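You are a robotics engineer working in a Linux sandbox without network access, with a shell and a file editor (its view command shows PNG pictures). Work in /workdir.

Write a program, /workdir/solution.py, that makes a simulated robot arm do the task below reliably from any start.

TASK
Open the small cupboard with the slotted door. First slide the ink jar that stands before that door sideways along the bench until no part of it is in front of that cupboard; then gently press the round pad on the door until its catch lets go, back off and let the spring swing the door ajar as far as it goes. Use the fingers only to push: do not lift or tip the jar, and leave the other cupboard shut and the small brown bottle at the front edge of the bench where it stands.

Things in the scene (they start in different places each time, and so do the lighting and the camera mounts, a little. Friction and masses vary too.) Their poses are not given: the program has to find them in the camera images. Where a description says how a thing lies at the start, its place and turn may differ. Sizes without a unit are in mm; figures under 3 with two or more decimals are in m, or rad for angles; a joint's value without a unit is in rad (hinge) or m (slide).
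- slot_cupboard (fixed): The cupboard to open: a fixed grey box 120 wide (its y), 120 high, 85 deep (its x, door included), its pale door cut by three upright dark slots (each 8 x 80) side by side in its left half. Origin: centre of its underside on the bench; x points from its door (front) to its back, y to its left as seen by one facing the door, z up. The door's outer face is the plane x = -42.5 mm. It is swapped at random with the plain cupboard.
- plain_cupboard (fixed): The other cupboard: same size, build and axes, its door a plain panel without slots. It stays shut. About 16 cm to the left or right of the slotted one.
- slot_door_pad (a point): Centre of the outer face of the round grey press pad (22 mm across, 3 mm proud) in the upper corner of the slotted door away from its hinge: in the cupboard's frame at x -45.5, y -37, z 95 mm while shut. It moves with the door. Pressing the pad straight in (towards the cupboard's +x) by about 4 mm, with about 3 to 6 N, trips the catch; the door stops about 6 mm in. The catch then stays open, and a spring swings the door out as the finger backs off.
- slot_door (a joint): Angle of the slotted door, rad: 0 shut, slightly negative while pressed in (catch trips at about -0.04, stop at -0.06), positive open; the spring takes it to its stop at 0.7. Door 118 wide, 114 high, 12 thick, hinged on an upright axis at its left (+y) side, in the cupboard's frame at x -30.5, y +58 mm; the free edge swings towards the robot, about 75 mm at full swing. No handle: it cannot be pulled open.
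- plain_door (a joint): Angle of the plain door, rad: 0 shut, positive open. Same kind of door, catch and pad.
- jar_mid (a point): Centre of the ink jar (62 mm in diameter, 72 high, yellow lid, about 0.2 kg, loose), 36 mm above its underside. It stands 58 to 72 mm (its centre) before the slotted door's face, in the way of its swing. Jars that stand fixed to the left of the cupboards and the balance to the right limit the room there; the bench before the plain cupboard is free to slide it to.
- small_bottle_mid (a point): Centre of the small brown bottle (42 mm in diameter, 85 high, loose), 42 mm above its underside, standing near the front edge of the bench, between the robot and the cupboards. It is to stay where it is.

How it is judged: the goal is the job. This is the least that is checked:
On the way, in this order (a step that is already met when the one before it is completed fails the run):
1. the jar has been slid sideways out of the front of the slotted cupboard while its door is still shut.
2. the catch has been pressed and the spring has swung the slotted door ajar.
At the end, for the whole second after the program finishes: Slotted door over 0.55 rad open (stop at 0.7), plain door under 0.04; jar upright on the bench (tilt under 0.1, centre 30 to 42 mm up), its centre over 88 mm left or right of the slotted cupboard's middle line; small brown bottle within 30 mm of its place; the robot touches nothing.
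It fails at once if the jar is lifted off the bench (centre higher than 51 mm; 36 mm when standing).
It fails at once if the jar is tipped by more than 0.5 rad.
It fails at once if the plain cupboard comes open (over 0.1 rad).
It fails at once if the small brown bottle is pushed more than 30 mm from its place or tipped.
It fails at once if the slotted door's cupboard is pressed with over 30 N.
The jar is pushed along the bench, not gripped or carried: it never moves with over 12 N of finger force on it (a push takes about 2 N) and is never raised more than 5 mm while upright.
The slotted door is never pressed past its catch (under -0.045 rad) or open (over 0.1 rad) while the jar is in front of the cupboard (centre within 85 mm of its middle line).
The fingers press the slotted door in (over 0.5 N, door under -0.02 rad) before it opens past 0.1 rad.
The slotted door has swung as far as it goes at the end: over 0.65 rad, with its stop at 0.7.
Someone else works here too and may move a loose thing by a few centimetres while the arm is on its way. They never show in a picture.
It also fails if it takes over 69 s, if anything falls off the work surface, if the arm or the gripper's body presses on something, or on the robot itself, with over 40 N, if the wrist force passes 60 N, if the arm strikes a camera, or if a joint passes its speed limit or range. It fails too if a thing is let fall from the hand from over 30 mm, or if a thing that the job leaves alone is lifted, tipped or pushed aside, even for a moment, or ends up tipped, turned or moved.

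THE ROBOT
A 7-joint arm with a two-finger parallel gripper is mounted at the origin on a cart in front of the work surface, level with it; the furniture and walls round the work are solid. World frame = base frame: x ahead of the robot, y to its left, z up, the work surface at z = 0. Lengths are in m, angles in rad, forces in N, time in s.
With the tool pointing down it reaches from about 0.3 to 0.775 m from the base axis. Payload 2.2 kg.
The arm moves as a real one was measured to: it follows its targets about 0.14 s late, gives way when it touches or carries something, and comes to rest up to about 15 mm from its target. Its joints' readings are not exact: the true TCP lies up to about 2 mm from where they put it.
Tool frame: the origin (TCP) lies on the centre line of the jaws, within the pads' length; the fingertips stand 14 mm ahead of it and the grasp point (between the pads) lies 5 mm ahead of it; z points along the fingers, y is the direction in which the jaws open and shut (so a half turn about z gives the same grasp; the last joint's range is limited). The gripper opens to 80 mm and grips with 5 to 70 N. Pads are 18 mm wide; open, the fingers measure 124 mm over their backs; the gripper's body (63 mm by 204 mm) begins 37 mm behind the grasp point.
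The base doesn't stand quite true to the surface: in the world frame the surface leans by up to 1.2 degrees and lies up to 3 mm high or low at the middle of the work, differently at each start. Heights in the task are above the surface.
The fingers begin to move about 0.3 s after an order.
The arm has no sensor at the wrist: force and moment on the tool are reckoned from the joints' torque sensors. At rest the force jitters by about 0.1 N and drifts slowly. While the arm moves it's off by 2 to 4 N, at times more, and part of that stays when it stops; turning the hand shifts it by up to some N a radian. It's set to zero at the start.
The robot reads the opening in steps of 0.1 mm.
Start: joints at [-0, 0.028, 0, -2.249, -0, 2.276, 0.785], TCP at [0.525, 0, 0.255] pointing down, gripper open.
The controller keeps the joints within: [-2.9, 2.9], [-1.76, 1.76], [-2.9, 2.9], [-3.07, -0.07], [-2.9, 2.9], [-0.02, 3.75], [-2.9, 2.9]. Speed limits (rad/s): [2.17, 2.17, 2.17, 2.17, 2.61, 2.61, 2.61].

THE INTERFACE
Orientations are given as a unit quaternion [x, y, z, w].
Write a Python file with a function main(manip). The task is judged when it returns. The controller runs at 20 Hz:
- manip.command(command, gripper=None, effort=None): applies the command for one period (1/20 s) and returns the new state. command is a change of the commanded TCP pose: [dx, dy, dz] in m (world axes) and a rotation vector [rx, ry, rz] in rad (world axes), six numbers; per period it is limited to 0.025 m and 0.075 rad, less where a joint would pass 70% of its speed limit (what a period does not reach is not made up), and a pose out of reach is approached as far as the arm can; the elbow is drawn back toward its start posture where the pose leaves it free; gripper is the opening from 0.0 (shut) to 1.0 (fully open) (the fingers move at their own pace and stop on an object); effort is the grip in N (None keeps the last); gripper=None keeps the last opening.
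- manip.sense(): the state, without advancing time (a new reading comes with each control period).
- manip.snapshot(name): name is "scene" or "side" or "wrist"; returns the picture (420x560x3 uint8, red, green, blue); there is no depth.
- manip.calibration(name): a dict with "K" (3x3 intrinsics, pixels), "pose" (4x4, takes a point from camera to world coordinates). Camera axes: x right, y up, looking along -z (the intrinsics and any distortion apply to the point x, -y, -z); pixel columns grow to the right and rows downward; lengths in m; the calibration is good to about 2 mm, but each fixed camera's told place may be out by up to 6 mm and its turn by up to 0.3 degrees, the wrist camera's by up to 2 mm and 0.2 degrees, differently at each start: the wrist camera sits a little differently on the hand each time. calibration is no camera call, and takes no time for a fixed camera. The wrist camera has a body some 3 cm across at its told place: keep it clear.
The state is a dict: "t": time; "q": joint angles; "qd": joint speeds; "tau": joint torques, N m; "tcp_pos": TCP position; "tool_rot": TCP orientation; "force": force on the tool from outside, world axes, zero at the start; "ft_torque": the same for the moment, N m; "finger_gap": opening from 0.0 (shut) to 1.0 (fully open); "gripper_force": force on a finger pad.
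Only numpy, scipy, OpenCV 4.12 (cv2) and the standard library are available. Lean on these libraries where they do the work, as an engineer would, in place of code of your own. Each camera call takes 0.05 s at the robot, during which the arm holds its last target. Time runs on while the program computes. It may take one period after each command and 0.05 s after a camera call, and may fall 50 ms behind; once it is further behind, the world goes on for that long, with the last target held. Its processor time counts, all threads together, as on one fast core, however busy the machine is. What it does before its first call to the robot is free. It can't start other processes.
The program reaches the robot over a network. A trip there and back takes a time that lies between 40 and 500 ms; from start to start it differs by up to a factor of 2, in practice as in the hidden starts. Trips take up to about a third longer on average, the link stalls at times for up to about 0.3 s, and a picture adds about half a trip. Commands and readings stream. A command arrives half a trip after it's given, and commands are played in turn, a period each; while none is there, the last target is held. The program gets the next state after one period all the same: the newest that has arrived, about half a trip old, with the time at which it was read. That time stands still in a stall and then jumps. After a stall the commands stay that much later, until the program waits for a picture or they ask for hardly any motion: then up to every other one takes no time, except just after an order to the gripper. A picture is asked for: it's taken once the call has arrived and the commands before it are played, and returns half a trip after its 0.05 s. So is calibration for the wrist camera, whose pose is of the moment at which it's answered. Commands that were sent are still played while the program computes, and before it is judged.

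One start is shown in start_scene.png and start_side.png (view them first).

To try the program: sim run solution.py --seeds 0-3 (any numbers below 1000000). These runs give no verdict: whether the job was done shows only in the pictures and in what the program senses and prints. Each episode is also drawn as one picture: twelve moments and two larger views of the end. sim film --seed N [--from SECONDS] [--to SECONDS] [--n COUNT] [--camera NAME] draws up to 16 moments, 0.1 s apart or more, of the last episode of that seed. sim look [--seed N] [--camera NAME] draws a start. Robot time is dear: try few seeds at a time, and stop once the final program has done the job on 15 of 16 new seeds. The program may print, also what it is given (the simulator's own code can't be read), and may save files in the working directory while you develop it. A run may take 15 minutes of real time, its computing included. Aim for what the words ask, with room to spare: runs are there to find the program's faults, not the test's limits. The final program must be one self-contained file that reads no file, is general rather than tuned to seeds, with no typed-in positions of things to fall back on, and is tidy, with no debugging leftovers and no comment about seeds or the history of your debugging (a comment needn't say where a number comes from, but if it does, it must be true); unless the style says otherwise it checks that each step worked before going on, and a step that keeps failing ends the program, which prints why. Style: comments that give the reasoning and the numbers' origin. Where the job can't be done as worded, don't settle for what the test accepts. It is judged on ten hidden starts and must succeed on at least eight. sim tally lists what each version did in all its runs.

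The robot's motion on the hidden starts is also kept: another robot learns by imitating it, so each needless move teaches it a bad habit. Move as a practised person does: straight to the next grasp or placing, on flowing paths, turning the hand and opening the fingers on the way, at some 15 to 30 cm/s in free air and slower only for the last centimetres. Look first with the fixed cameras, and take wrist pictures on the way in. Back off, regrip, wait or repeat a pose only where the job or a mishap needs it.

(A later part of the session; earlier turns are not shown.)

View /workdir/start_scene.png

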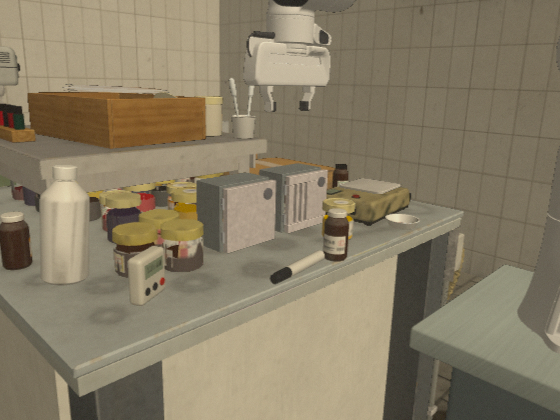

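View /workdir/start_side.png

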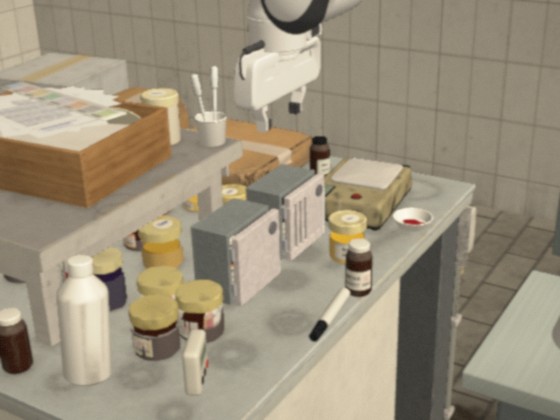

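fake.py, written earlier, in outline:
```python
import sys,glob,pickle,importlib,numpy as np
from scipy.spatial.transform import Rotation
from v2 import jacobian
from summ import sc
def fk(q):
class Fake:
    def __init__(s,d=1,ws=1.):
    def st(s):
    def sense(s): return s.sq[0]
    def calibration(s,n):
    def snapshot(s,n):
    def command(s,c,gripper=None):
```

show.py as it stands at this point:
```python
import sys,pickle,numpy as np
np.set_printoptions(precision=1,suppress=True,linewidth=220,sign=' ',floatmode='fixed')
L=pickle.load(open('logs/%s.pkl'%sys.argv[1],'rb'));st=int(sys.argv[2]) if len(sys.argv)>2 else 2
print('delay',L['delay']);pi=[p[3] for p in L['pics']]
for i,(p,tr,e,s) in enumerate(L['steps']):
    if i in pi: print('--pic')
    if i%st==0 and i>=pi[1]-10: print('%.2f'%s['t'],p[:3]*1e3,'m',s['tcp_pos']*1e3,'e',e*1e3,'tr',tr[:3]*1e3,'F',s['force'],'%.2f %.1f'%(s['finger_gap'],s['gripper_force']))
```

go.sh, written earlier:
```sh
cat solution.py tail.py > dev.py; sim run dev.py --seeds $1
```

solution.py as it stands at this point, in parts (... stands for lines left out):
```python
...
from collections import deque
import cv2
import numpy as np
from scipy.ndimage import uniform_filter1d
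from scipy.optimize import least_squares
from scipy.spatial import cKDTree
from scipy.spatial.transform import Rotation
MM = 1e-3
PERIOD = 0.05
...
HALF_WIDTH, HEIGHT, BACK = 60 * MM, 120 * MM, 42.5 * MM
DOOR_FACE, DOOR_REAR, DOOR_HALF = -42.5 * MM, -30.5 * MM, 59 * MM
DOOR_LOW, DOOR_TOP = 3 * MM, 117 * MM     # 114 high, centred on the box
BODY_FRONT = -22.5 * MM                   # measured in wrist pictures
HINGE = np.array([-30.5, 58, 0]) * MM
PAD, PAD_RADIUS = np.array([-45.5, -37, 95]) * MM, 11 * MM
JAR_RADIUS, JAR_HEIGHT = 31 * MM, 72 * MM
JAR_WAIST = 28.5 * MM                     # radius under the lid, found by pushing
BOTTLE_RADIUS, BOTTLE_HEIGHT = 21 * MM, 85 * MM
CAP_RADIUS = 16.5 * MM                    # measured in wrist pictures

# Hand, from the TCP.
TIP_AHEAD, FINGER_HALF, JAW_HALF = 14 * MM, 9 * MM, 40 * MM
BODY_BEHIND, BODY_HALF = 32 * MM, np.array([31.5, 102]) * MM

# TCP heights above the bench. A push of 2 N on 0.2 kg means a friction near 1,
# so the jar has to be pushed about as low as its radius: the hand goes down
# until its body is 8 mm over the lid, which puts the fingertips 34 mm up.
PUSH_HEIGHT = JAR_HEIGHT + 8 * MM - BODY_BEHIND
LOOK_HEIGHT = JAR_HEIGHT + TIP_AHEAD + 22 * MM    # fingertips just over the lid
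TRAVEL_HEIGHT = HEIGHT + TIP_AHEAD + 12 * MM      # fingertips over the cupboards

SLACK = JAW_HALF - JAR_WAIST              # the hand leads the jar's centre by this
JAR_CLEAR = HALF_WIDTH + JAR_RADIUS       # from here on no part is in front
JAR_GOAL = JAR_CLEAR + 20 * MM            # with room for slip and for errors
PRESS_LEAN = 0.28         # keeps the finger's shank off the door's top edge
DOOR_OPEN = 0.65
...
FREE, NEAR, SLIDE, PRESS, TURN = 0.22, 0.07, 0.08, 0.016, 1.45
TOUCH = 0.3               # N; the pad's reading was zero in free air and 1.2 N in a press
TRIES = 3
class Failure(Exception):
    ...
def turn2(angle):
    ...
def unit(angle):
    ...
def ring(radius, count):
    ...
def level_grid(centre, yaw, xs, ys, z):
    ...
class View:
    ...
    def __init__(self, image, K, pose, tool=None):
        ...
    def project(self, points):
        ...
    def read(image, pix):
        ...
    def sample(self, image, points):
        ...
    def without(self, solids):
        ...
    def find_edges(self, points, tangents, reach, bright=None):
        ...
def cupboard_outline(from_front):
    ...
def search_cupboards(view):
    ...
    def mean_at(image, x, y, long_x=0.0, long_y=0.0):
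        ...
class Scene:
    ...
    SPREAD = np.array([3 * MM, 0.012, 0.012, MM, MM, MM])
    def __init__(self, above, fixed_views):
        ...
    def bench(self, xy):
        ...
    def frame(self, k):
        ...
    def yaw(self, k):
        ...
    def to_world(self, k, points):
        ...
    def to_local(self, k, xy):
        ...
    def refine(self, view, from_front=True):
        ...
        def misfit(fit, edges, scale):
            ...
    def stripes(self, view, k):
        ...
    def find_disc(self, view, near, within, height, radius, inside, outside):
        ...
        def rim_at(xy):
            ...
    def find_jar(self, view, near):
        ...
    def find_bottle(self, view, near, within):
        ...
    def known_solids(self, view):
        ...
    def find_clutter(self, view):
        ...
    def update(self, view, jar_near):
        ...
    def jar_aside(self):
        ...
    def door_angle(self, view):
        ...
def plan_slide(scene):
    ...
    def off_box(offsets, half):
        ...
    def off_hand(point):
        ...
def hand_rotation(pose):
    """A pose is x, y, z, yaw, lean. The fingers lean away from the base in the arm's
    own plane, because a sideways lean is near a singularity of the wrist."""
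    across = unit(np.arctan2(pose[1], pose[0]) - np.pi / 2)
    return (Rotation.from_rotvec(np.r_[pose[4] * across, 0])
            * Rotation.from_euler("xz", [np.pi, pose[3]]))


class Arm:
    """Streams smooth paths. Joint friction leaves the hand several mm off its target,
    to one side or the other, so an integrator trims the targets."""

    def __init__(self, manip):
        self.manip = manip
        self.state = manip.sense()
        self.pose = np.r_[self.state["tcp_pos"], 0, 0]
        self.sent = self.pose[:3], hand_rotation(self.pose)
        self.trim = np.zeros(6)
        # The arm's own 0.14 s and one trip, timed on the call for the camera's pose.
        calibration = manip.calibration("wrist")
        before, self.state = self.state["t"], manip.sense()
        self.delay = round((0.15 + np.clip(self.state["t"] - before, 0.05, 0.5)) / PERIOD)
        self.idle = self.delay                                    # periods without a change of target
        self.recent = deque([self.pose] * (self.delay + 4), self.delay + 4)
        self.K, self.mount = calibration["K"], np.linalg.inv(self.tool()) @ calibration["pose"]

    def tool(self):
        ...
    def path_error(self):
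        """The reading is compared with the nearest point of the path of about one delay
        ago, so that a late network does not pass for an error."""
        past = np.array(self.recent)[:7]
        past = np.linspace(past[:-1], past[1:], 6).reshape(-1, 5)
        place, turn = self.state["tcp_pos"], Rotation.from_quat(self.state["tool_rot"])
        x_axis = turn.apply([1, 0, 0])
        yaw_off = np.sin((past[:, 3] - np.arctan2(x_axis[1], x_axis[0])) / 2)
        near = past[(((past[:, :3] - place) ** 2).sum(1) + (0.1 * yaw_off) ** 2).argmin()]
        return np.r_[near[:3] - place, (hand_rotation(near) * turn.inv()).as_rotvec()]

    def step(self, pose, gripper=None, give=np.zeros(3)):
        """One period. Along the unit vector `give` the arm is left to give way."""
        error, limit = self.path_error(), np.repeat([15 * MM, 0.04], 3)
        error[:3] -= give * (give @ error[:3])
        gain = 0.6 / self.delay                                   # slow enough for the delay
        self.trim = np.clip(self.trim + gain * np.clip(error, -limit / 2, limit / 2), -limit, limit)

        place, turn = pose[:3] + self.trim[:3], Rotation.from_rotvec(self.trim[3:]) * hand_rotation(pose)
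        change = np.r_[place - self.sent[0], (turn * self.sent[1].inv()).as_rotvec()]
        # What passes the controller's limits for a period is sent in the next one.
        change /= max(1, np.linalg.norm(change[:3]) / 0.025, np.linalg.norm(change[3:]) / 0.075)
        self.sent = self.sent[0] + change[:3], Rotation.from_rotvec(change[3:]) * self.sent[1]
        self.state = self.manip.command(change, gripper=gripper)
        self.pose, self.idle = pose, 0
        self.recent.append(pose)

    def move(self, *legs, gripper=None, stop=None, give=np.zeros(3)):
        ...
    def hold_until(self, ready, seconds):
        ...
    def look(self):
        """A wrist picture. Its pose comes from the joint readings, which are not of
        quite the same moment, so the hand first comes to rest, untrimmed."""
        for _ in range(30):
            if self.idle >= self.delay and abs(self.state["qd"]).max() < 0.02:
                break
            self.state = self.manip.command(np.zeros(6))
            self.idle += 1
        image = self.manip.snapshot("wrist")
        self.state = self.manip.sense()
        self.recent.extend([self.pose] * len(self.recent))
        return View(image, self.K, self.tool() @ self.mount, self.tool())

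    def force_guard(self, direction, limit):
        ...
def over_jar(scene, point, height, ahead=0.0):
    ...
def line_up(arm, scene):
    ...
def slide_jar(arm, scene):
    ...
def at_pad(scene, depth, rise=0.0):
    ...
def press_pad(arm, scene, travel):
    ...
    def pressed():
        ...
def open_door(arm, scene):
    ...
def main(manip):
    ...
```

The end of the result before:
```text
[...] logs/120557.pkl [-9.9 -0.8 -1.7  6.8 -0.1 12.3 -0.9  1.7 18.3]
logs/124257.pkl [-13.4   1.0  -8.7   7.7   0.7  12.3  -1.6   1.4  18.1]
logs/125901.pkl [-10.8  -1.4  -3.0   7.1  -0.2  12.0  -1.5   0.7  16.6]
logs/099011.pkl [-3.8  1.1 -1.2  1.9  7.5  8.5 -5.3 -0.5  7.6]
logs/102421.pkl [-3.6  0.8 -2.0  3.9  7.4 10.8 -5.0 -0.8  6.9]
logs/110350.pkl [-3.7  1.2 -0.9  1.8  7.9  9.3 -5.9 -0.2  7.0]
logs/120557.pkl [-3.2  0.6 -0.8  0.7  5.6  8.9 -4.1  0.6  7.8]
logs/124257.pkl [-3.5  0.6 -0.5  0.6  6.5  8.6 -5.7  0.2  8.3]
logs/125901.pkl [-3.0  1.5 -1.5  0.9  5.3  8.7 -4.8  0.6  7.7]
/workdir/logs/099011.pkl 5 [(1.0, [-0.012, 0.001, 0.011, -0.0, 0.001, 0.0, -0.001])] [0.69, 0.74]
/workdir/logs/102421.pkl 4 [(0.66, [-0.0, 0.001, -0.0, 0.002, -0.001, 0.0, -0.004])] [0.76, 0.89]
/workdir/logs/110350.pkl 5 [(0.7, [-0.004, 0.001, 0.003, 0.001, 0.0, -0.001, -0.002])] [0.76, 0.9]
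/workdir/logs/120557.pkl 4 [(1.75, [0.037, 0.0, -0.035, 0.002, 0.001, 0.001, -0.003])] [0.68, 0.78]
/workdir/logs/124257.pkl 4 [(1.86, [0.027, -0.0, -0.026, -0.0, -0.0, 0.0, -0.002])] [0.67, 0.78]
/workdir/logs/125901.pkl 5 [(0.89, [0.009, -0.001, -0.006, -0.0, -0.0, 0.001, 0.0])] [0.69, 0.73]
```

```bash
cd /workdir; python3 - <<'E'
s=open('solution.py').read();v=open('v2.py').read()
def rep(a,b):
    global s
    assert a in s,a
    s=s.replace(a,b)
rep('class Arm:',v[v.index('def jacobian'):v.index('class Arm:')]+'class Arm:')
rep('''    """Streams smooth paths. Joint friction leaves the hand several mm off its target,
    to one side or the other, so an integrator trims the targets."""
''','''    """Streams smooth paths and keeps the hand on them in spite of joint friction."""

    # Joints 2, 4 and 6 were logged to trail their targets by 15 to 18 mrad, whichever
    # way they turn; uncorrected, each reversal bends the path by 5 to 10 mm. The
    # targets lead by a little less than that, and feedback takes out the rest.
    STICK = np.array([0, 15, 0, 14, 0, 12, 0]) * 1e-3
    KI, KP, FLIP, TOT = 0.45, 0.0, 1.5e-3, 1
''')
rep("        self.trim = np.zeros(6)\n","        self.trim, self.stick_side = np.zeros(6), np.zeros(7)\n")
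a=s.index("        error, limit = self.path_error()");b=s.index("        change = np.r_[place - self.sent[0]")
s=s[:a]+'''        limit = np.repeat([15 * MM, 0.04], 3)
        error = np.clip(self.path_error(), -limit / 2, limit / 2)
        error[:3] -= give * (give @ error[:3])
        nudge = error * self.KI / self.delay                      # slow enough for the delay
        self.trim = np.clip(self.trim + nudge, -limit, limit)

        turn = hand_rotation(pose)
        rates = jacobian(self.state["q"], self.state["tcp_pos"])
        stride = np.r_[pose[:3] - self.pose[:3], (turn * hand_rotation(self.pose).inv()).as_rotvec()]
        joint_stride = np.linalg.pinv(rates, 0.02) @ (stride + self.TOT*nudge)
        self.stick_side = np.clip(self.stick_side + np.clip(joint_stride / self.FLIP, -0.7, 0.7), -1, 1)
        lead = self.trim + self.KP * error + rates @ (self.STICK * self.stick_side)

        place, turn = pose[:3] + lead[:3], Rotation.from_rotvec(lead[3:]) * turn
'''+s[b:]
a=s.index("        for _ in range(30):\n            if self.idle");b=s.index('        image = self.manip.snapshot("wrist")')
s=s[:a]+'''        for _ in range(30):
            twist = jacobian(self.state["q"], self.state["tcp_pos"]) @ self.state["qd"]
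            speed = np.linalg.norm(twist[:3]) + 0.15 * np.linalg.norm(twist[3:])
            if self.idle >= self.delay and speed < 12 * MM:
                break
            self.state = self.manip.command(np.zeros(6))
            self.idle += 1
'''+s[b:]
open('v4.py','w').write(s)
E
cat > tune.py <<'E'
from fake import *
import v4
from multiprocessing import Pool
fs=sorted(glob.glob('logs/*'))[1:5]
def go(p):
    A=v4.Arm;A.KI,A.KP,A.FLIP,A.TOT=p[:4];A.STICK=np.array([0,15,0,14,0,12,0])*1e-3*p[4];o=[]
    for k in (dict(d=1,ws=.7),dict(d=1,ws=1),dict(d=2,ws=1.2)):
        r=np.array([run(v4,f,**k) for f in fs]);o.append(np.array([abs(r[:,:2]).max(),abs(r[:,2:4]).max(),r[:,4].min(),abs(r[:,6:8]).max(),r[:,8].max()]))
    return p,o
P=[(.45,0,1.5e-3,0,1),(.45,0,1.5e-3,1,1),(.45,0,3e-3,1,1),(.3,0,1.5e-3,1,1),(.3,.5,1.5e-3,1,1),(.45,.5,1.5e-3,1,1),(.45,.5,3e-3,1,1),(.45,.8,3e-3,1,.8),(.3,.8,1.5e-3,1,1),(.6,.8,1.5e-3,0,0),(.6,1.2,1.5e-3,0,0),(.45,.5,1.5e-3,0,1),(.45,.8,1.5e-3,0,.8),(.45,.8,1.5e-3,1,.7),(.3,.5,3e-3,1,1),(.3,.5,1.5e-3,0,1)]
for p,o in Pool(4).map(go,P): print(str(p).ljust(32),*o)
E
OMP_NUM_THREADS=1 python3 tune.py
```

```text
(0.45, 0, 0.0015, 0, 1)          [ 5.5  5.5  4.1  9.3  8.9] [ 4.0  4.3  5.6  5.6  8.1] [  6.9   9.6   3.5   7.6  10.3]
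(0.45, 0, 0.0015, 1, 1)          [  4.4   4.9   6.8   8.1  10.0] [ 3.8  1.6  6.0  6.2  8.8] [  6.0   3.3   3.9   5.2  10.7]
(0.45, 0, 0.003, 1, 1)           [ 5.1  5.5  6.4  8.2  9.9] [ 3.7  2.3  6.0  6.7  9.0] [  6.0   3.5   3.9   5.8  10.6]
(0.3, 0, 0.0015, 1, 1)           [  4.7   4.3   6.5   8.0  10.8] [ 4.1  2.1  5.5  5.9  9.2] [ 6.6  3.4  2.9  5.3  9.8]
(0.3, 0.5, 0.0015, 1, 1)         [ 3.0  3.3  5.7  7.1  8.9] [ 3.5  2.0  5.9  5.0  7.2] [ 4.8  3.1  3.7  5.3  9.6]
(0.45, 0.5, 0.0015, 1, 1)        [ 3.0  5.1  7.1  6.4  9.0] [ 3.3  1.6  6.2  4.9  7.3] [  4.8   2.1   4.2   5.4  10.4]
(0.45, 0.5, 0.003, 1, 1)         [ 2.8  5.3  6.7  6.5  8.2] [ 3.3  2.6  6.2  5.0  7.1] [  4.6   2.1   4.3   5.4  10.5]
(0.45, 0.8, 0.003, 1, 0.8)       [ 2.9  3.7  6.3  5.0  7.8] [ 3.3  2.9  5.6  5.8  8.6] [  6.8   3.4   4.0   4.9  11.9]
(0.3, 0.8, 0.0015, 1, 1)         [ 2.6  4.2  4.4  6.9  8.1] [ 3.1  2.1  6.1  4.6  6.5] [  5.3   3.2   4.5   5.3  10.4]
(0.6, 0.8, 0.0015, 0, 0)         [  5.1   4.1   2.6   6.3  10.6] [ 8.4  5.4 -0.4  3.6 13.1] [12.5  8.5 -3.8  4.3 18.3]
(0.6, 1.2, 0.0015, 0, 0)         [  4.5   3.8   4.6   3.0  10.4] [  7.2   4.9   1.3   7.6  14.1] [11.7  7.9 -3.5  4.6 18.6]
(0.45, 0.5, 0.0015, 0, 1)        [ 3.0  4.8  4.7  8.4  8.3] [ 3.3  4.1  5.8  5.3  9.1] [  5.0   5.8   3.8   5.4  11.4]
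(0.45, 0.8, 0.0015, 0, 0.8)      [ 2.9  3.7  7.1  5.0  7.4] [ 3.5  2.8  5.3  4.5  9.7] [  6.8   4.9   3.9   8.5  13.2]
(0.45, 0.8, 0.0015, 1, 0.7)      [ 2.7  1.3  6.8  4.8  7.4] [ 3.7  2.4  4.9  4.1  9.4] [  6.9   4.0   3.4   5.8  12.1]
(0.3, 0.5, 0.003, 1, 1)          [ 2.9  3.7  6.0  6.2  8.7] [ 3.4  3.0  5.8  5.2  7.0] [  4.7   3.2   3.9   5.3  10.6]
(0.3, 0.5, 0.0015, 0, 1)         [ 2.6  4.7  5.2  7.9  8.7] [ 3.6  3.4  5.7  5.3  7.6] [ 4.8  5.1  3.5  5.1  9.9]
```

```bash
cd /workdir; python3 - <<'E'
s=open('v4.py').read()
def rep(a,b):
    global s
    assert a in s,a
    s=s.replace(a,b)
rep("    STICK = np.array([0, 15, 0, 14, 0, 12, 0]) * 1e-3\n    KI, KP, FLIP, TOT = 0.45, 0.0, 1.5e-3, 1\n","    STICK = np.array([0, 13, 0, 12, 0, 10, 0]) * 1e-3\n")
a=s.index("        limit = np.repeat([15 * MM, 0.04], 3)");b=s.index("        place, turn = pose[:3] + lead[:3]")
s=s[:a]+'''        # The gains are low enough for the delay, and the limits are what friction can explain.
        limit, nudge = np.repeat([15 * MM, 0.04], 3), np.zeros(6)
        if self.state["t"] > self.read_at:                        # not in a stall of the link
            self.read_at = self.state["t"]
            self.error = np.clip(self.path_error(), -limit / 2, limit / 2)
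            self.error[:3] -= give * (give @ self.error[:3])
            nudge = self.error * 0.4 / self.delay
        self.trim = np.clip(self.trim + nudge, -limit, limit)

        # A joint's lead changes sides over 4 mrad of travel and at least three periods.
        turn = hand_rotation(pose)
        rates = jacobian(self.state["q"], self.state["tcp_pos"])
        stride = np.r_[pose[:3] - self.pose[:3], (turn * hand_rotation(self.pose).inv()).as_rotvec()]
        joint_stride = np.linalg.pinv(rates, 0.02) @ (stride + nudge)
        self.stick_side = np.clip(self.stick_side + np.clip(joint_stride / 2e-3, -0.7, 0.7), -1, 1)
        lead = self.trim + 0.5 * self.error + rates @ (self.STICK * self.stick_side)

'''+s[b:]
rep("        self.trim, self.stick_side = np.zeros(6), np.zeros(7)\n","        self.error, self.trim, self.stick_side = np.zeros(6), np.zeros(6), np.zeros(7)\n        self.read_at = self.state[\"t\"]\n")
rep("deque([self.pose] * (self.delay + 4), self.delay + 4)","deque([self.pose] * (self.delay + 7), self.delay + 7)")
rep("np.array(self.recent)[:7]","np.array(self.recent)[:10]")
rep('''of about one delay
        ago, so that a late network does not pass for an error."""''','''of about one delay
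        ago (0.15 s less to 0.3 s more), so that a late link does not pass for an error."""''')
rep("JAR_HEIGHT + 8 * MM - BODY","JAR_HEIGHT + 9 * MM - BODY");rep("is 8 mm over the lid, which puts the fingertips 34 mm up","is 9 mm over the lid, which puts the fingertips 35 mm up")
open('solution.py','w').write(s)
E
mv logs/* old/; bash go.sh 9-11 | grep -v drawn; python3 summ.py 'logs/*'; python3 show.py 120557 2 | cut -c1-170
```

```text
seed 9: ran (15.18 s, 0.44 s of it while the program computed)
  peaks (forces smoothed over 0.04 s; joint_speed as a share of its limit): {'wrist_N': 5.41, 'joint_speed': 0.6}
  printed:
    tag 110350
      scene t=0.7 jar [441.4 -43.9] bottle [368.9  49.9] z [-3.  -2.5 -2.3 -0.  -0.1  0.3]
      scene t=4.0 jar [441.8 -42.4] bottle [368.9  49.9] z [-3.1 -2.5 -1.9 -0.7 -0.1  0.3]
    jar at [ 0.4418 -0.0424], -0 mm aside; least gap 19 mm
      scene t=9.1 jar [439.3  67.6] bottle [370.4  50.4] z [-3.2 -1.3 -1.4 -0.8 -0.1  0.3]
    jar slid to [0.4393 0.0676], 109 mm aside
    door open by 0.68 rad
    done: the jar is aside and the slotted door stands open
seed 10: ran (15.1 s, 0.45 s of it while the program computed)
  peaks (forces smoothed over 0.04 s; joint_speed as a share of its limit): {'wrist_N': 4.71, 'joint_speed': 0.52}
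  printed:
    tag 120557
      scene t=0.5 jar [484.5 140.8] bottle [366.4  41.2] z [-2.   7.3 -1.   0.  -0.1  0.2]
      scene t=3.9 jar [484.8 139.9] bottle [366.4  41.2] z [-1.9  6.8 -2.3  0.   0.1  0.3]
    jar at [0.4848 0.1399], -15 mm aside; least gap 23 mm
      scene t=9.6 jar [469.7  20.7] bottle [366.4  41.2] z [-1.6  7.  -3.8  0.1  0.3  0.3]
    jar slid to [0.4697 0.0207], 105 mm aside
    door open by 0.67 rad
    done: the jar is aside and the slotted door stands open
seed 11: ran (14.6 s, 0.47 s of it while the program computed)
  peaks (forces smoothed over 0.04 s; joint_speed as a share of its limit): {'wrist_N': 5.25, 'joint_speed': 0.52}
  printed:
    tag 125901
      scene t=0.6 jar [468.3 116.8] bottle [362.5  -0.7] z [-3.8  3.  -4.3  0.  -0.2  0.4]
      scene t=4.0 jar [467.7 122.1] bottle [362.5  -0.7] z [-3.8  3.2 -4.4 -0.  -0.1  0.4]
    jar at [0.4677 0.1221], 4 mm aside; least gap 26 mm
      scene t=9.0 jar [453.7  20.8] bottle [365.5   2.6] z [-3.1  7.3 -9.6 -0.5  0.5  0.6]
    jar slid to [0.4537 0.0208], 107 mm aside
    door open by 0.71 rad
    done: the jar is aside and the slotted door stands open
3 run
110350 side+1 gap 19 desc [-2.5  0.2] [-1.7  1.6] push x [-3.1  4.3] h [  6.9  11.6] yaw [-3.0  5.0] lift [ 0.7  4.8] Fj 0.4 jar off [ 0.6 -1.5] touch 0.6 max 7.6 [-1.3 -0.4] Fp 2.6
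120557 side-1 gap 23 desc [-4.5  1.3] [-1.7  1.1] push x [-5.2 10.0] h [  4.4  10.2] yaw [-3.0 14.0] lift [-1.9 -0.3] Fj 0.3 jar off [-1.0 -5.5] touch 0.9 max 7.7 [ 1.0 -0.3] Fp 2.3
125901 side-1 gap 26 desc [-0.3  3.7] [-2.2  0.5] push x [ 0.4  3.4] h [ 6.7  9.7] yaw [-3.0  3.0] lift [-3.1  4.0] Fj 0.3 jar off [ 0.2 -5.0] touch 0.6 max 7.3 [ 0.5 -0.8] Fp 2.5
delay 4
--pic
2.51 [ 487.3  131.3  152.0] m [ 493.4  109.7  168.8] e [ 0.1 -0.1  0.1  0.2 -1.5 11.7] tr [ 4.4  3.5  7.1] F [ 2.3 -3.1 -0.3] 1.00 0.0
2.62 [ 485.5  137.4  143.8] m [ 491.0  118.2  163.2] e [ 0.2 -0.4 -0.6  1.0 -0.8 15.0] tr [ 4.4  3.5  7.1] F [ 3.7 -3.2  0.5] 1.00 0.0
2.71 [ 484.6  140.4  130.6] m [ 488.8  125.0  158.2] e [ 0.5 -0.4 -0.9  1.2 -0.3 12.8] tr [ 4.5  3.4  7.0] F [ 3.6 -3.7 -0.6] 1.00 0.0
2.81 [ 484.5  140.8  116.0] m [ 486.4  131.9  152.3] e [ 0.9 -0.6 -0.3  1.5  0.3 -1.6] tr [ 4.6  3.3  6.8] F [ 4.3 -1.6  0.7] 1.00 0.0
2.91 [ 484.5  140.8  107.9] m [ 484.4  137.4  144.8] e [ 1.1 -0.0 -1.0  2.6  2.0 -2.9] tr [ 4.8  3.2  6.8] F [ 4.0 -3.0  1.5] 1.00 0.0
--pic
4.05 [ 484.6  140.8  105.9] m [ 480.7  142.4  100.9] e [  3.8  -1.6   5.8   4.2  -2.1 -24.1] tr [ 5.3  3.1  7.2] F [ 5.7 -1.0  0.5] 1.00 0.0
4.15 [ 484.7  140.5  102.5] m [ 481.4  142.3  101.3] e [  3.2  -1.7   3.3   3.9  -0.7 -23.7] tr [ 6.0  2.8  8.3] F [ 4.9 -1.1  0.1] 1.00 0.0
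4.25 [ 484.8  140.1   96.2] m [ 485.6  142.1  103.7] e [ -1.0  -1.5  -0.0   2.4   8.4 -21.3] tr [ 6.6  2.4  8.7] F [ 4.2 -0.7  1.1] 1.00 0.0
4.34 [ 484.8  139.9   89.2] m [ 490.4  141.5  106.4] e [ -5.9  -0.7  -0.2   1.2  18.9 -18.1] tr [ 6.1  2.2  8.7] F [ 4.9 -0.6  1.0] 1.00 0.0
4.45 [ 484.8  139.9   82.2] m [ 491.9  140.2  105.9] e [ -7.4   0.5  -0.3   2.0  22.6 -15.8] tr [ 4.8  2.1  8.7] F [ 4.4 -2.5  0.2] 1.00 0.0
4.54 [ 484.8  139.9   75.2] m [ 490.8  140.0  101.9] e [ -6.1   0.4  -0.0   3.4  18.2 -16.2] tr [ 3.4  2.2  8.6] F [ 4.0 -2.3  0.8] 1.00 0.0
4.64 [ 484.8  139.9   68.2] m [ 488.5  140.5   94.6] e [ -3.7  -0.4   0.2   4.3  10.3 -18.1] tr [ 2.3  2.3  8.6] F [ 2.9 -0.7 -1.4] 1.00 0.0
4.74 [ 484.8  139.9   61.2] m [ 486.2  141.0   85.7] e [ -1.3  -1.1  -0.0   4.0   3.6 -19.4] tr [ 1.6  2.1  8.6] F [ 3.0 -1.8 -1.4] 1.00 0.0
4.80 [ 484.8  139.9   54.3] m [ 485.4  141.0   80.6] e [ -0.6  -1.1   0.2   3.1   2.5 -19.5] tr [ 1.4  1.9  8.6] F [ 2.6 -1.3  0.1] 1.00 0.0
4.80 [ 484.8  139.9   49.6] m [ 485.4  141.0   80.6] e [ -0.6  -1.1   0.2   3.1   2.5 -19.5] tr [ 1.4  1.8  8.6] F [ 2.6 -1.3  0.1] 1.00 0.0
4.80 [ 484.8  139.9   47.6] m [ 485.4  141.0   80.6] e [ -0.6  -1.1  -5.4   3.1   2.5 -19.5] tr [ 1.4  1.8  8.6] F [ 2.6 -1.3  0.1] 1.00 0.0
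5.15 [ 484.7  138.9   47.6] m [ 485.2  139.0   64.1] e [ -0.4   0.9  -0.1  -0.9   6.3 -14.8] tr [ 1.4  1.9  8.7] F [ 3.7 -1.5 -0.1] 1.00 0.0
5.24 [ 484.4  136.4   47.6] m [ 485.7  138.9   63.7] e [ -0.9   1.0  -2.5  -1.0   8.1 -14.5] tr [ 1.3  2.1  8.6] F [ 3.6 -1.4  0.1] 1.00 0.0
5.35 [ 484.0  133.0   47.6] m [ 485.8  138.6   61.7] e [ -0.9   1.3  -7.4  -0.7   9.7 -14.4] tr [ 1.1  2.3  7.9] F [ 4.2 -0.9 -0.1] 1.00 0.0
5.45 [ 483.6  129.5   47.6] m [ 485.2  138.4   58.9] e [ -0.4   1.5  -9.3   0.2   8.6 -14.7] tr [ 0.9  2.6  6.4] F [ 5.1 -0.4  0.2] 1.00 0.0
5.54 [ 483.1  124.9   47.5] m [ 484.3  138.0   56.9] e [  0.4   0.1  -9.3   2.3   5.2 -14.9] tr [ 0.9  2.9  4.9] F [ 3.4 -0.7 -0.1] 1.00 0.0
5.54 [ 482.3  118.6   47.5] m [ 484.3  138.0   56.9] e [  0.4   0.1  -9.3   2.3   5.2 -14.9] tr [ 0.9  2.9  4.1] F [ 3.4 -0.7 -0.1] 1.00 0.0
5.74 [ 481.4  110.8   47.4] m [ 483.3  134.8   54.5] e [ 0.9 -0.1 -6.9  5.3  0.5 -8.0] tr [ 1.0  2.9  3.4] F [ 2.8 -1.4  0.7] 1.00 0.0
5.84 [ 480.4  102.8   47.4] m [ 480.7  131.5   50.4] e [ 3.1 -0.2 -2.8  8.0 -8.6 -1.0] tr [ 1.3  2.9  2.2] F [ 4.0 -1.1 -1.1] 1.00 0.0
5.95 [ 479.5   94.9   47.3] m [ 478.1  127.6   44.8] e [  5.2  -0.7   2.8  10.3 -17.3   7.5] tr [ 2.1  2.8  1.9] F [ 5.5  0.1 -0.6] 1.00 0.3
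6.04 [ 478.6   86.9   47.3] m [ 478.9  124.0   43.1] e [  4.0  -0.2   4.4  10.3 -13.9  12.5] tr [ 3.1  2.6  2.6] F [ 5.2 -0.4 -1.2] 1.00 0.2
6.14 [ 477.6   79.0   47.2] m [ 481.9  119.0   43.7] e [ 0.4 -0.4  3.8  8.3 -5.3 13.7] tr [ 3.7  2.6  3.5] F [ 4.3 -0.6 -1.1] 1.00 0.1
6.24 [ 476.7   71.0   47.1] m [ 484.9  112.3   44.1] e [-3.5 -1.5  3.3  5.3  2.3 12.6] tr [ 3.6  2.4  4.2] F [ 2.9  1.1 -0.8] 1.00 0.1
6.35 [ 475.7   63.1   47.1] m [ 487.5  103.3   44.5] e [-7.1 -0.5  2.8  1.4  9.3  9.5] tr [ 2.7  2.2  4.9] F [ 4.4 -0.7  0.1] 1.00 0.1
6.45 [ 474.8   55.2   47.0] m [ 488.8   94.1   45.4] e [-9.3  0.8  1.9 -1.0 12.9  6.0] tr [ 1.3  2.2  5.4] F [ 4.4  0.2 -0.1] 1.00 0.1
6.54 [ 473.8   47.2   47.0] m [ 488.5   85.8   46.4] e [-10.0   1.2   0.9  -2.2  13.1   2.9] tr [-0.2  2.4  5.7] F [ 5.1 -1.1  1.3] 1.00 0.1
6.65 [ 472.9   39.3   46.9] m [ 486.2   76.4   47.3] e [-8.8  1.0 -0.1 -2.8 10.2 -0.1] tr [-1.7  2.6  5.8] F [ 4.2 -2.2  0.1] 1.00 0.1
6.75 [ 471.9   31.3   46.9] m [ 482.8   68.4   47.8] e [-6.3  1.0 -0.7 -2.6  5.8 -1.9] tr [-3.2  2.8  5.8] F [ 4.1 -0.4 -0.1] 1.00 0.1
6.84 [ 471.0   23.4   46.8] m [ 479.3   61.8   48.2] e [-3.7  0.5 -1.1 -2.2  1.7 -2.6] tr [-4.4  3.0  5.6] F [ 4.6 -0.9 -0.5] 1.00 0.1
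6.94 [ 470.1   15.4   46.8] m [ 476.0   54.8   48.4] e [-1.2  0.3 -1.4 -1.1 -2.3 -2.8] tr [-5.0  3.1  5.4] F [ 4.1 -0.8 -0.7] 1.00 0.1
7.04 [ 469.2    8.3   46.7] m [ 473.3   47.6   48.4] e [ 0.5 -0.4 -1.4 -0.1 -4.6 -2.2] tr [-5.1  3.1  5.3] F [ 4.1 -1.2 -0.6] 1.00 0.2
7.15 [ 468.8    4.4   46.7] m [ 471.0   39.4   48.3] e [ 1.8 -0.2 -1.4  0.5 -4.4 -1.2] tr [-4.9  3.1  5.0] F [ 5.2 -1.1 -0.0] 1.00 0.2
7.24 [ 468.7    4.4   46.8] m [ 469.7   32.4   48.1] e [ 2.3 -1.0 -1.3  0.9 -3.4 -0.5] tr [-4.5  3.0  4.7] F [ 4.6 -0.4  0.7] 1.00 0.2
7.34 [ 469.2    7.8   47.2] m [ 468.8   24.3   47.9] e [ 2.2 -0.9 -1.1  0.9 -1.8  0.2] tr [-4.1  2.8  4.5] F [ 4.1 -0.5  1.8] 1.00 0.2
7.44 [ 469.8   13.6   48.0] m [ 468.5   16.5   47.6] e [ 1.6 -1.1 -0.8  0.7 -0.3  1.0] tr [-3.7  2.6  4.3] F [ 3.5 -0.6  1.2] 1.00 0.2
7.55 [ 470.3   17.7   48.6] m [ 468.3   10.3   47.4] e [ 1.1 -0.3  0.1  0.5  0.3  1.7] tr [-3.4  2.5  4.2] F [ 2.3 -2.3  0.6] 1.00 0.1
7.64 [ 470.5   19.1   48.8] m [ 468.6    8.3   47.5] e [ 0.7  0.1 -0.2  0.2  1.2  2.4] tr [-3.2  2.4  4.2] F [ 2.1 -2.1 -0.5] 1.00 0.1
7.75 [ 470.5   19.1   48.8] m [ 468.9    8.5   47.6] e [ 0.3 -0.2 -0.3  0.2  2.1  1.9] tr [-3.1  2.5  4.2] F [ 3.3 -2.3 -0.4] 1.00 0.0
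7.84 [ 470.5   19.1   48.8] m [ 469.0   10.1   47.7] e [ 0.4 -0.1 -0.2  0.2  2.3 -1.5] tr [-3.0  2.4  4.1] F [ 3.1 -1.8 -0.8] 1.00 0.0
7.94 [ 470.5   19.0   50.3] m [ 469.2   13.4   47.9] e [ 0.6  0.2  0.2 -0.1  2.9 -7.8] tr [-2.9  2.4  4.1] F [ 3.0 -1.3  1.0] 1.00 0.0
8.04 [ 470.5   18.7   58.0] m [ 469.4   16.6   48.0] e [  0.9   1.1   0.6  -0.7   3.5 -12.8] tr [-2.8  2.5  4.2] F [ 3.5 -1.7  0.3] 1.00 0.0
8.15 [ 470.4   18.3   71.9] m [ 469.4   18.4   48.0] e [  1.1   0.7   0.7  -1.1   3.4 -15.1] tr [-2.6  2.7  4.3] F [ 3.7 -0.7  0.3] 1.00 0.0
8.24 [ 470.3   17.7   87.3] m [ 469.2   18.6   47.9] e [  1.3   0.5   0.8  -1.4   2.6 -14.7] tr [-2.3  2.8  4.4] F [ 3.4 -1.0  0.5] 1.00 0.0
8.35 [ 470.3   17.3   99.3] m [ 469.2   18.4   48.3] e [  1.3   0.6   0.5  -1.8   1.9 -12.6] tr [-2.1  2.9  4.6] F [ 4.0 -1.2  0.4] 1.00 0.0
8.45 [ 470.3   17.1  105.1] m [ 468.6   18.2   51.4] e [  1.9   0.8   0.2  -1.6  -4.3 -10.1] tr [-1.8  3.0  4.6] F [ 4.0 -0.4 -0.9] 1.00 0.0
--pic
9.81 [ 470.9   18.7  105.7] m [ 469.7   17.6  107.5] e [ 0.6 -0.5 -1.8  2.7 -6.2 -1.2] tr [-1.6  3.1  4.5] F [ 4.3 -3.1 -1.5] 1.00 0.0
9.91 [ 474.4   26.8  105.6] m [ 469.5   17.7  107.4] e [ 0.9 -0.3 -1.7  2.5 -7.8 -0.6] tr [-1.4  3.0  4.1] F [ 4.0 -3.2 -1.3] 1.00 0.0
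10.01 [ 480.6   41.4  105.3] m [ 469.9   19.4  106.9] e [ 1.1 -0.7 -1.1  1.3 -1.3 -1.9] tr [-1.2  2.9  3.8] F [ 3.8 -3.1 -0.3] 1.00 0.0
10.10 [ 487.4   57.6  105.1] m [ 472.3   25.0  105.6] e [ 1.3 -0.2  0.0  0.1  6.7 -5.2] tr [-1.0  2.8  3.6] F [ 2.9 -2.9 -0.2] 1.00 0.0
10.20 [ 494.3   72.8  104.8] m [ 477.0   37.2  104.0] e [ 1.5 -0.7  1.4 -2.1 12.2 -4.2] tr [-0.8  2.7  3.7] F [ 4.5 -1.3  0.3] 0.94 0.0
10.31 [ 501.2   82.1  104.6] m [ 482.8   55.4  102.8] e [ 3.3 -1.0  2.3 -3.8 -0.5  0.7] tr [-0.4  2.5  4.0] F [ 4.2 -0.8  0.2] 0.81 0.0
10.41 [ 508.2   84.7  104.6] m [ 488.3   71.8  102.7] e [  4.6  -1.8   2.1  -4.3 -15.9   3.7] tr [ 0.3  2.3  4.5] F [ 3.4 -0.5 -0.7] 0.69 0.0
10.51 [ 514.5   84.2  104.6] m [ 495.4   83.7  105.0] e [  3.7  -3.8  -0.3  -6.5 -13.7   3.5] tr [ 1.2  1.8  4.9] F [ 3.7 -0.6 -0.4] 0.57 0.0
10.60 [ 518.2   83.9  104.6] m [ 502.9   87.8  107.7] e [  1.8  -3.5  -3.1  -6.0 -12.2   3.3] tr [ 1.8  1.0  4.7] F [ 4.9 -0.4  0.7] 0.45 0.0
10.71 [ 519.1   83.9  104.6] m [ 511.1   86.1  109.5] e [-0.2 -1.6 -4.9 -6.3 -5.1  8.8] tr [ 2.1  0.4  3.9] F [ 5.7 -1.8  1.6] 0.32 0.0
10.80 [ 519.3   83.9  104.6] m [ 515.9   83.4  109.1] e [-0.0  0.8 -4.4 -5.9 -1.7 14.8] tr [ 2.0  0.2  2.9] F [ 5.8 -2.0  3.3] 0.21 0.0
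10.91 [ 520.1   83.8  104.6] m [ 519.2   82.0  107.6] e [ 0.1  1.8 -3.0 -6.1  3.4 17.0] tr [ 2.1  0.4  2.1] F [ 3.6 -2.3  2.5] 0.07 0.0
11.00 [ 521.5   83.7  104.6] m [ 520.3   82.4  106.2] e [ 0.0  1.3 -1.5 -6.0  4.6 15.4] tr [ 2.1  0.8  1.6] F [ 3.8 -1.3  2.9] 0.01 0.0
11.10 [ 523.1   83.6  104.6] m [ 520.9   83.3  104.9] e [-0.0  0.4 -0.3 -5.6  3.5 13.1] tr [ 2.1  1.0  1.3] F [ 3.2 -1.4  1.9] 0.01 0.0
11.20 [ 524.7   83.4  104.6] m [ 521.3   83.9  104.0] e [ 0.0 -0.2  0.6 -5.4  2.1 11.9] tr [ 2.1  1.0  1.3] F [ 4.0 -1.1  1.1] 0.01 0.0
11.30 [ 526.3   83.3  104.6] m [ 522.0   84.1  103.4] e [-0.1 -0.4  1.2 -5.1  0.3 11.7] tr [ 2.1  1.0  1.5] F [ 3.3 -1.5  0.9] 0.01 0.0
11.40 [ 527.9   83.2  104.7] m [ 523.2   84.2  103.6] e [-0.1 -0.7  1.1 -5.0 -0.3 11.5] tr [ 2.1  0.9  1.7] F [ 3.9 -1.4  0.6] 0.01 0.0
11.51 [ 529.5   83.1  104.7] m [ 524.9   84.4  104.3] e [-0.1 -1.0  0.3 -4.7  0.2  9.7] tr [ 2.1  0.7  1.9] F [ 4.3 -2.0  1.3] 0.01 0.2
11.60 [ 531.1   82.9  104.7] m [ 525.3   84.3  104.2] e [-0.1 -0.9  0.5 -3.6 -2.3  7.9] tr [ 2.1  0.5  2.0] F [ 3.5 -1.7  1.3] 0.01 0.6
11.70 [ 532.7   82.8  104.7] m [ 525.8   84.2  104.1] e [-0.1 -0.9  0.5 -2.6 -3.7  5.9] tr [ 2.1  0.3  2.1] F [ 2.2 -1.4  2.2] 0.01 1.2
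11.80 [ 534.3   82.7  104.7] m [ 526.1   84.1  104.2] e [ 0.2 -0.8  0.4 -1.9 -4.5  4.5] tr [ 2.0  0.2  2.2] F [ 1.9 -1.2  1.2] 0.01 1.2
11.90 [ 535.9   82.6  104.7] m [ 526.7   84.0  104.2] e [ 1.2 -0.8  0.4 -1.6 -4.6  3.4] tr [ 2.0  0.0  2.2] F [ 1.3 -1.1  1.6] 0.01 1.3
12.00 [ 537.5   82.4  104.7] m [ 527.8   83.7  104.2] e [ 1.7 -0.7  0.5 -1.3 -3.9  2.8] tr [ 2.0 -0.1  2.3] F [ 2.1 -0.8  1.3] 0.01 1.3
12.10 [ 539.1   82.3  104.7] m [ 529.3   83.5  104.2] e [ 1.8 -0.5  0.5 -1.0 -2.9  2.3] tr [ 2.0 -0.2  2.4] F [ 2.5 -0.8  1.7] 0.01 1.3
12.20 [ 539.2   82.3  104.7] m [ 530.8   83.2  104.1] e [ 1.9 -0.4  0.5 -0.7 -2.5  1.8] tr [ 2.2 -0.3  2.5] F [ 1.9 -1.0  1.6] 0.01 1.3
12.31 [ 535.7   82.6  104.7] m [ 531.8   83.0  104.1] e [ 2.5 -0.4  0.6 -0.2 -3.1  1.2] tr [ 2.6 -0.4  2.6] F [ 0.4 -2.1  1.8] 0.01 2.3
12.41 [ 529.4   83.1  104.7] m [ 531.8   83.0  104.1] e [ 1.1 -0.2  0.6  0.1 -3.0  0.8] tr [ 3.2 -0.4  2.7] F [ 0.6 -2.4  2.2] 0.01 2.2
12.51 [ 522.4   83.6  104.6] m [ 531.8   83.1  104.0] e [-0.3 -0.2  0.6  0.3 -3.0  0.6] tr [ 3.2 -0.5  2.9] F [ 0.8 -2.6  2.5] 0.01 2.1
12.60 [ 515.2   84.2  107.6] m [ 531.2   83.1  103.9] e [ 0.3 -0.2  0.7 -0.2 -0.1  0.4] tr [ 3.2 -0.5  3.0] F [ 3.4 -2.0  2.2] 0.01 1.1
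12.71 [ 507.5   84.7  115.7] m [ 528.8   83.5  104.0] e [-0.1 -0.3  0.7 -0.5  6.0 -1.1] tr [ 3.2 -0.6  3.1] F [ 4.9 -1.8  1.8] 0.01 0.5
12.80 [ 499.3   85.2  128.3] m [ 524.1   84.3  104.5] e [-0.3 -0.8  0.1  0.6  4.0 -4.0] tr [ 3.2 -0.6  3.3] F [ 5.5 -1.5 -0.1] 0.01 0.4
12.91 [ 491.4   85.8  140.9] m [ 516.4   85.4  108.2] e [-0.5 -1.3 -1.1  2.5 -0.1 -8.3] tr [ 3.1 -0.8  3.2] F [ 5.0 -1.5 -0.0] 0.01 0.3
12.96 [ 486.1   86.1  149.3] m [ 512.8   85.7  111.9] e [-1.4 -1.2 -0.9  3.6 -1.9 -9.9] tr [ 2.9 -1.1  3.0] F [ 4.3 -1.5  0.3] 0.01 0.3
13.10 [ 484.1   86.2  152.5] m [ 503.4   85.5  128.2] e [ -3.3  -0.4  -1.2   6.2  -1.1 -12.8] tr [ 2.9 -1.1  3.0] F [ 4.3 -0.7  0.8] 0.01 0.0
```

```bash
cd /workdir; python3 - <<'E'
s=open('solution.py').read()
def rep(a,b):
    global s
    assert a in s,a
    s=s.replace(a,b)
rep("deque([self.pose] * (self.delay + 7), self.delay + 7)","deque([self.pose] * (self.delay + 15), self.delay + 15)")
rep("np.array(self.recent)[:10]","np.array(self.recent)[:18]")
rep("(0.15 s less to 0.3 s more), so that a late link does not pass for an error","(0.15 s less to 0.7 s more), so that a stalled link does not pass for an error")
rep('''        self.recent.extend([self.pose] * len(self.recent))
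''','''        # The next path starts where the hand has come to rest, so there is no jerk to make up.
        self.trim[:3] += self.pose[:3] - self.state["tcp_pos"] + 0.5 * self.error[:3]
        self.error[:3] = 0
        self.pose = np.r_[self.state["tcp_pos"], self.pose[3:]]
        self.recent.extend([self.pose] * len(self.recent))
''')
rep("    # The gains are low","    # The gains are low")
rep("self.trim + 0.5 * self.error","self.trim + self.GAIN * self.error");rep("+ 0.5 * self.error[:3]","+ self.GAIN * self.error[:3]")
rep("0, 10, 0]) * 1e-3\n","0, 10, 0]) * 1e-3\n    GAIN = 0.5\n")
rep("np.repeat([15 * MM, 0.04], 3), np","np.repeat([18 * MM, 0.04], 3), np")
open('solution.py','w').write(s)
E
mv logs/* old/; bash go.sh 10 | grep -v drawn;  bash go.sh 14-19 | grep -v drawn; python3 summ.py 'logs/*'
```

```text
seed 10: ran (14.89 s, 0.45 s of it while the program computed)
  peaks (forces smoothed over 0.04 s; joint_speed as a share of its limit): {'wrist_N': 4.85, 'joint_speed': 0.52}
  printed:
    tag 120557
      scene t=0.5 jar [484.5 140.8] bottle [366.4  41.2] z [-2.   7.3 -1.   0.  -0.1  0.2]
      scene t=3.9 jar [485.  139.9] bottle [366.4  41.2] z [-1.9  6.9 -1.8  0.   0.1  0.2]
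    jar at [0.485  0.1399], -15 mm aside; least gap 22 mm
      scene t=9.5 jar [464.9  22.2] bottle [370.1  38.9] z [-1.5  6.7 -3.7  0.1  0.3  0.3]
    jar slid to [0.4649 0.0222], 104 mm aside
    door open by 0.67 rad
    done: the jar is aside and the slotted door stands open
1 run
seed 14: ran (14.55 s, 0.44 s of it while the program computed)
  peaks (forces smoothed over 0.04 s; joint_speed as a share of its limit): {'wrist_N': 5.11, 'joint_speed': 0.6}
  printed:
    tag 107825
      scene t=0.5 jar [432.4 -36.5] bottle [366.6  14.9] z [-2.  -2.3 -3.9 -0.  -0.1  0.2]
      scene t=3.9 jar [432.3 -36.2] bottle [366.6  14.9] z [ -1.1   0.5 -10.9  -0.3   0.8   0.5]
    jar at [ 0.4323 -0.0362], 12 mm aside; least gap 14 mm
      scene t=8.8 jar [432.5  63.4] bottle [365.1  15.2] z [ -1.2  -0.5 -11.2  -0.3   0.9   0.5]
    jar slid to [0.4325 0.0634], 112 mm aside
    door open by 0.69 rad
    done: the jar is aside and the slotted door stands open
seed 15: ran (14.84 s, 0.46 s of it while the program computed)
  peaks (forces smoothed over 0.04 s; joint_speed as a share of its limit): {'wrist_N': 6.32, 'joint_speed': 0.51}
  printed:
    tag 130831
      scene t=0.5 jar [449.8 150.1] bottle [370.3  -7.3] z [-3.3 10.1 -1.9  0.  -0.1  0.3]
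      scene t=3.7 jar [447.9 147.6] bottle [370.3  -7.3] z [-3.2  9.7 -2.3  0.  -0.1  0.3]
    jar at [0.4479 0.1476], -11 mm aside; least gap 17 mm
      scene t=9.2 jar [432.1  37.3] bottle [368.7 -10.6] z [-3.  14.1 -4.7  1.2  0.1  0.4]
    jar slid to [0.4321 0.0373], 100 mm aside
    door open by 0.70 rad
    done: the jar is aside and the slotted door stands open
seed 16: ran (15.65 s, 0.44 s of it while the program computed)
  peaks (forces smoothed over 0.04 s; joint_speed as a share of its limit): {'wrist_N': 6.15, 'joint_speed': 0.61}
  printed:
    tag 114199
      scene t=0.6 jar [481.2 -59. ] bottle [366.2  49.5] z [ 0.6  0.1  0.2  0.   0.  -0.1]
      scene t=4.1 jar [482.7 -59.1] bottle [366.2  49.5] z [ 1.9  3.  -5.6 -0.   1.   0.1]
    jar at [ 0.4827 -0.0591], -17 mm aside; least gap 24 mm
      scene t=9.5 jar [481.2  67.8] bottle [366.2  49.5] z [ 1.8  1.4 -6.   0.   1.   0.2]
    jar slid to [0.4812 0.0678], 110 mm aside
    door open by 0.68 rad
    done: the jar is aside and the slotted door stands open
seed 17: ran (14.52 s, 0.43 s of it while the program computed)
  peaks (forces smoothed over 0.04 s; joint_speed as a share of its limit): {'wrist_N': 5.55, 'joint_speed': 0.52}
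  printed:
    tag 104158
      scene t=0.6 jar [459.  126.6] bottle [367.  29.] z [-0.8  3.8 -0.7  0.  -0.   0.1]
      scene t=3.9 jar [455.8 126.8] bottle [367.  29.] z [-0.7  4.6 -1.5  0.1 -0.   0.1]
    jar at [0.4558 0.1268], -1 mm aside; least gap 31 mm
      scene t=9.0 jar [451.5  21.1] bottle [363.3  29.5] z [-0.3  6.4 -2.   0.  -0.   0. ]
    jar slid to [0.4515 0.0211], 105 mm aside
    door open by 0.71 rad
    done: the jar is aside and the slotted door stands open
seed 18: ran (14.91 s, 0.45 s of it while the program computed)
  peaks (forces smoothed over 0.04 s; joint_speed as a share of its limit): {'wrist_N': 6.35, 'joint_speed': 0.59}
  printed:
    tag 109017
      scene t=0.5 jar [455.9 -27.7] bottle [369.4  46.8] z [ 1.3 -1.8 -1.2  0.   0.1 -0.1]
      scene t=4.1 jar [453.5 -27.3] bottle [369.4  47.8] z [  2.7   7.3 -11.6  -0.3   1.5   0.3]
    jar at [ 0.4535 -0.0273], -10 mm aside; least gap 33 mm
      scene t=9.0 jar [472.1  90.3] bottle [366.1  50.1] z [  2.7   8.2 -11.1  -0.3   1.4   0.2]
    jar slid to [0.4721 0.0903], 109 mm aside
    door open by 0.71 rad
    done: the jar is aside and the slotted door stands open
seed 19: ran (15.45 s, 0.43 s of it while the program computed)
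  peaks (forces smoothed over 0.04 s; joint_speed as a share of its limit): {'wrist_N': 5.34, 'joint_speed': 0.56}
  printed:
    tag 109754
      scene t=0.7 jar [452.6  27.3] bottle [367.2  33.8] z [-2.   4.6 -2.8  0.  -0.1  0.2]
      scene t=4.3 jar [450.2  26.6] bottle [367.3  30.7] z [-1.2  8.6 -9.5  0.5  0.7  0.4]
    jar at [0.4502 0.0266], 21 mm aside; least gap 27 mm
      scene t=9.0 jar [457.3 115. ] bottle [367.3  30.7] z [-1.1 10.4 -9.2  0.8  0.5  0.3]
    jar slid to [0.4573 0.115 ], 110 mm aside
    door open by 0.70 rad
    done: the jar is aside and the slotted door stands open
6 run
104158 side-1 gap 31 desc [ 1.6  4.2] [-8.6  1.4] push x [-0.4  4.3] h [  8.6  16.8] yaw [-5.0  9.0] lift [-0.9  0.3] Fj 0.6 jar off [-0.5 -6.7] touch -0.7 max 6.2 [ 0.5 -0.8] Fp 2.7
107825 side+1 gap 14 desc [-2.5  1.1] [-0.8  0.5] push x [-3.0  5.7] h [  7.7  12.7] yaw [ 0.0  7.0] lift [-3.2  2.9] Fj 0.3 jar off [ 2.8  0.9] touch 1.0 max 7.8 [-0.8 -0.5] Fp 2.6
109017 side+1 gap 33 desc [-4.6  5.7] [-1.4  4.6] push x [-3.5  3.7] h [  8.8  14.4] yaw [-2.0  1.0] lift [-0.3  5.9] Fj 0.5 jar off [12.2 -2.9] touch 0.6 max 7.7 [-0.2  1.1] Fp 2.6
109754 side+1 gap 27 desc [-1.3  3.2] [-1.4  5.0] push x [-1.5  0.3] h [  9.0  14.5] yaw [-5.0 -1.0] lift [-0.1  5.3] Fj 0.3 jar off [-1.3 -1.3] touch 0.9 max 7.6 [ 0.7  0.1] Fp 2.4
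114199 side+1 gap 24 desc [-2.0  3.2] [-1.1  5.1] push x [-4.3  4.0] h [  7.1  14.5] yaw [-8.0 -1.0] lift [-0.3  1.8] Fj 0.3 jar off [-1.1 -1.0] touch 1.3 max 8.0 [ 0.4  0.6] Fp 2.6
120557 side-1 gap 22 desc [-2.3  4.7] [-5.8  0.2] push x [-1.0  3.0] h [  5.8  15.0] yaw [-3.0 12.0] lift [-1.3  2.0] Fj 0.4 jar off [-6.0 -6.4] touch 0.9 max 7.9 [ 0.9 -0.5] Fp 2.4
130831 side-1 gap 17 desc [ 0.1  4.2] [-7.0  1.5] push x [-3.5  4.0] h [  7.8  15.5] yaw [-23.0   0.0] lift [ nan] Fj 1.0 jar off [ -7.6 -11.0] touch -0.1 max 7.2 [ 0.3 -0.7] Fp 2.9
```

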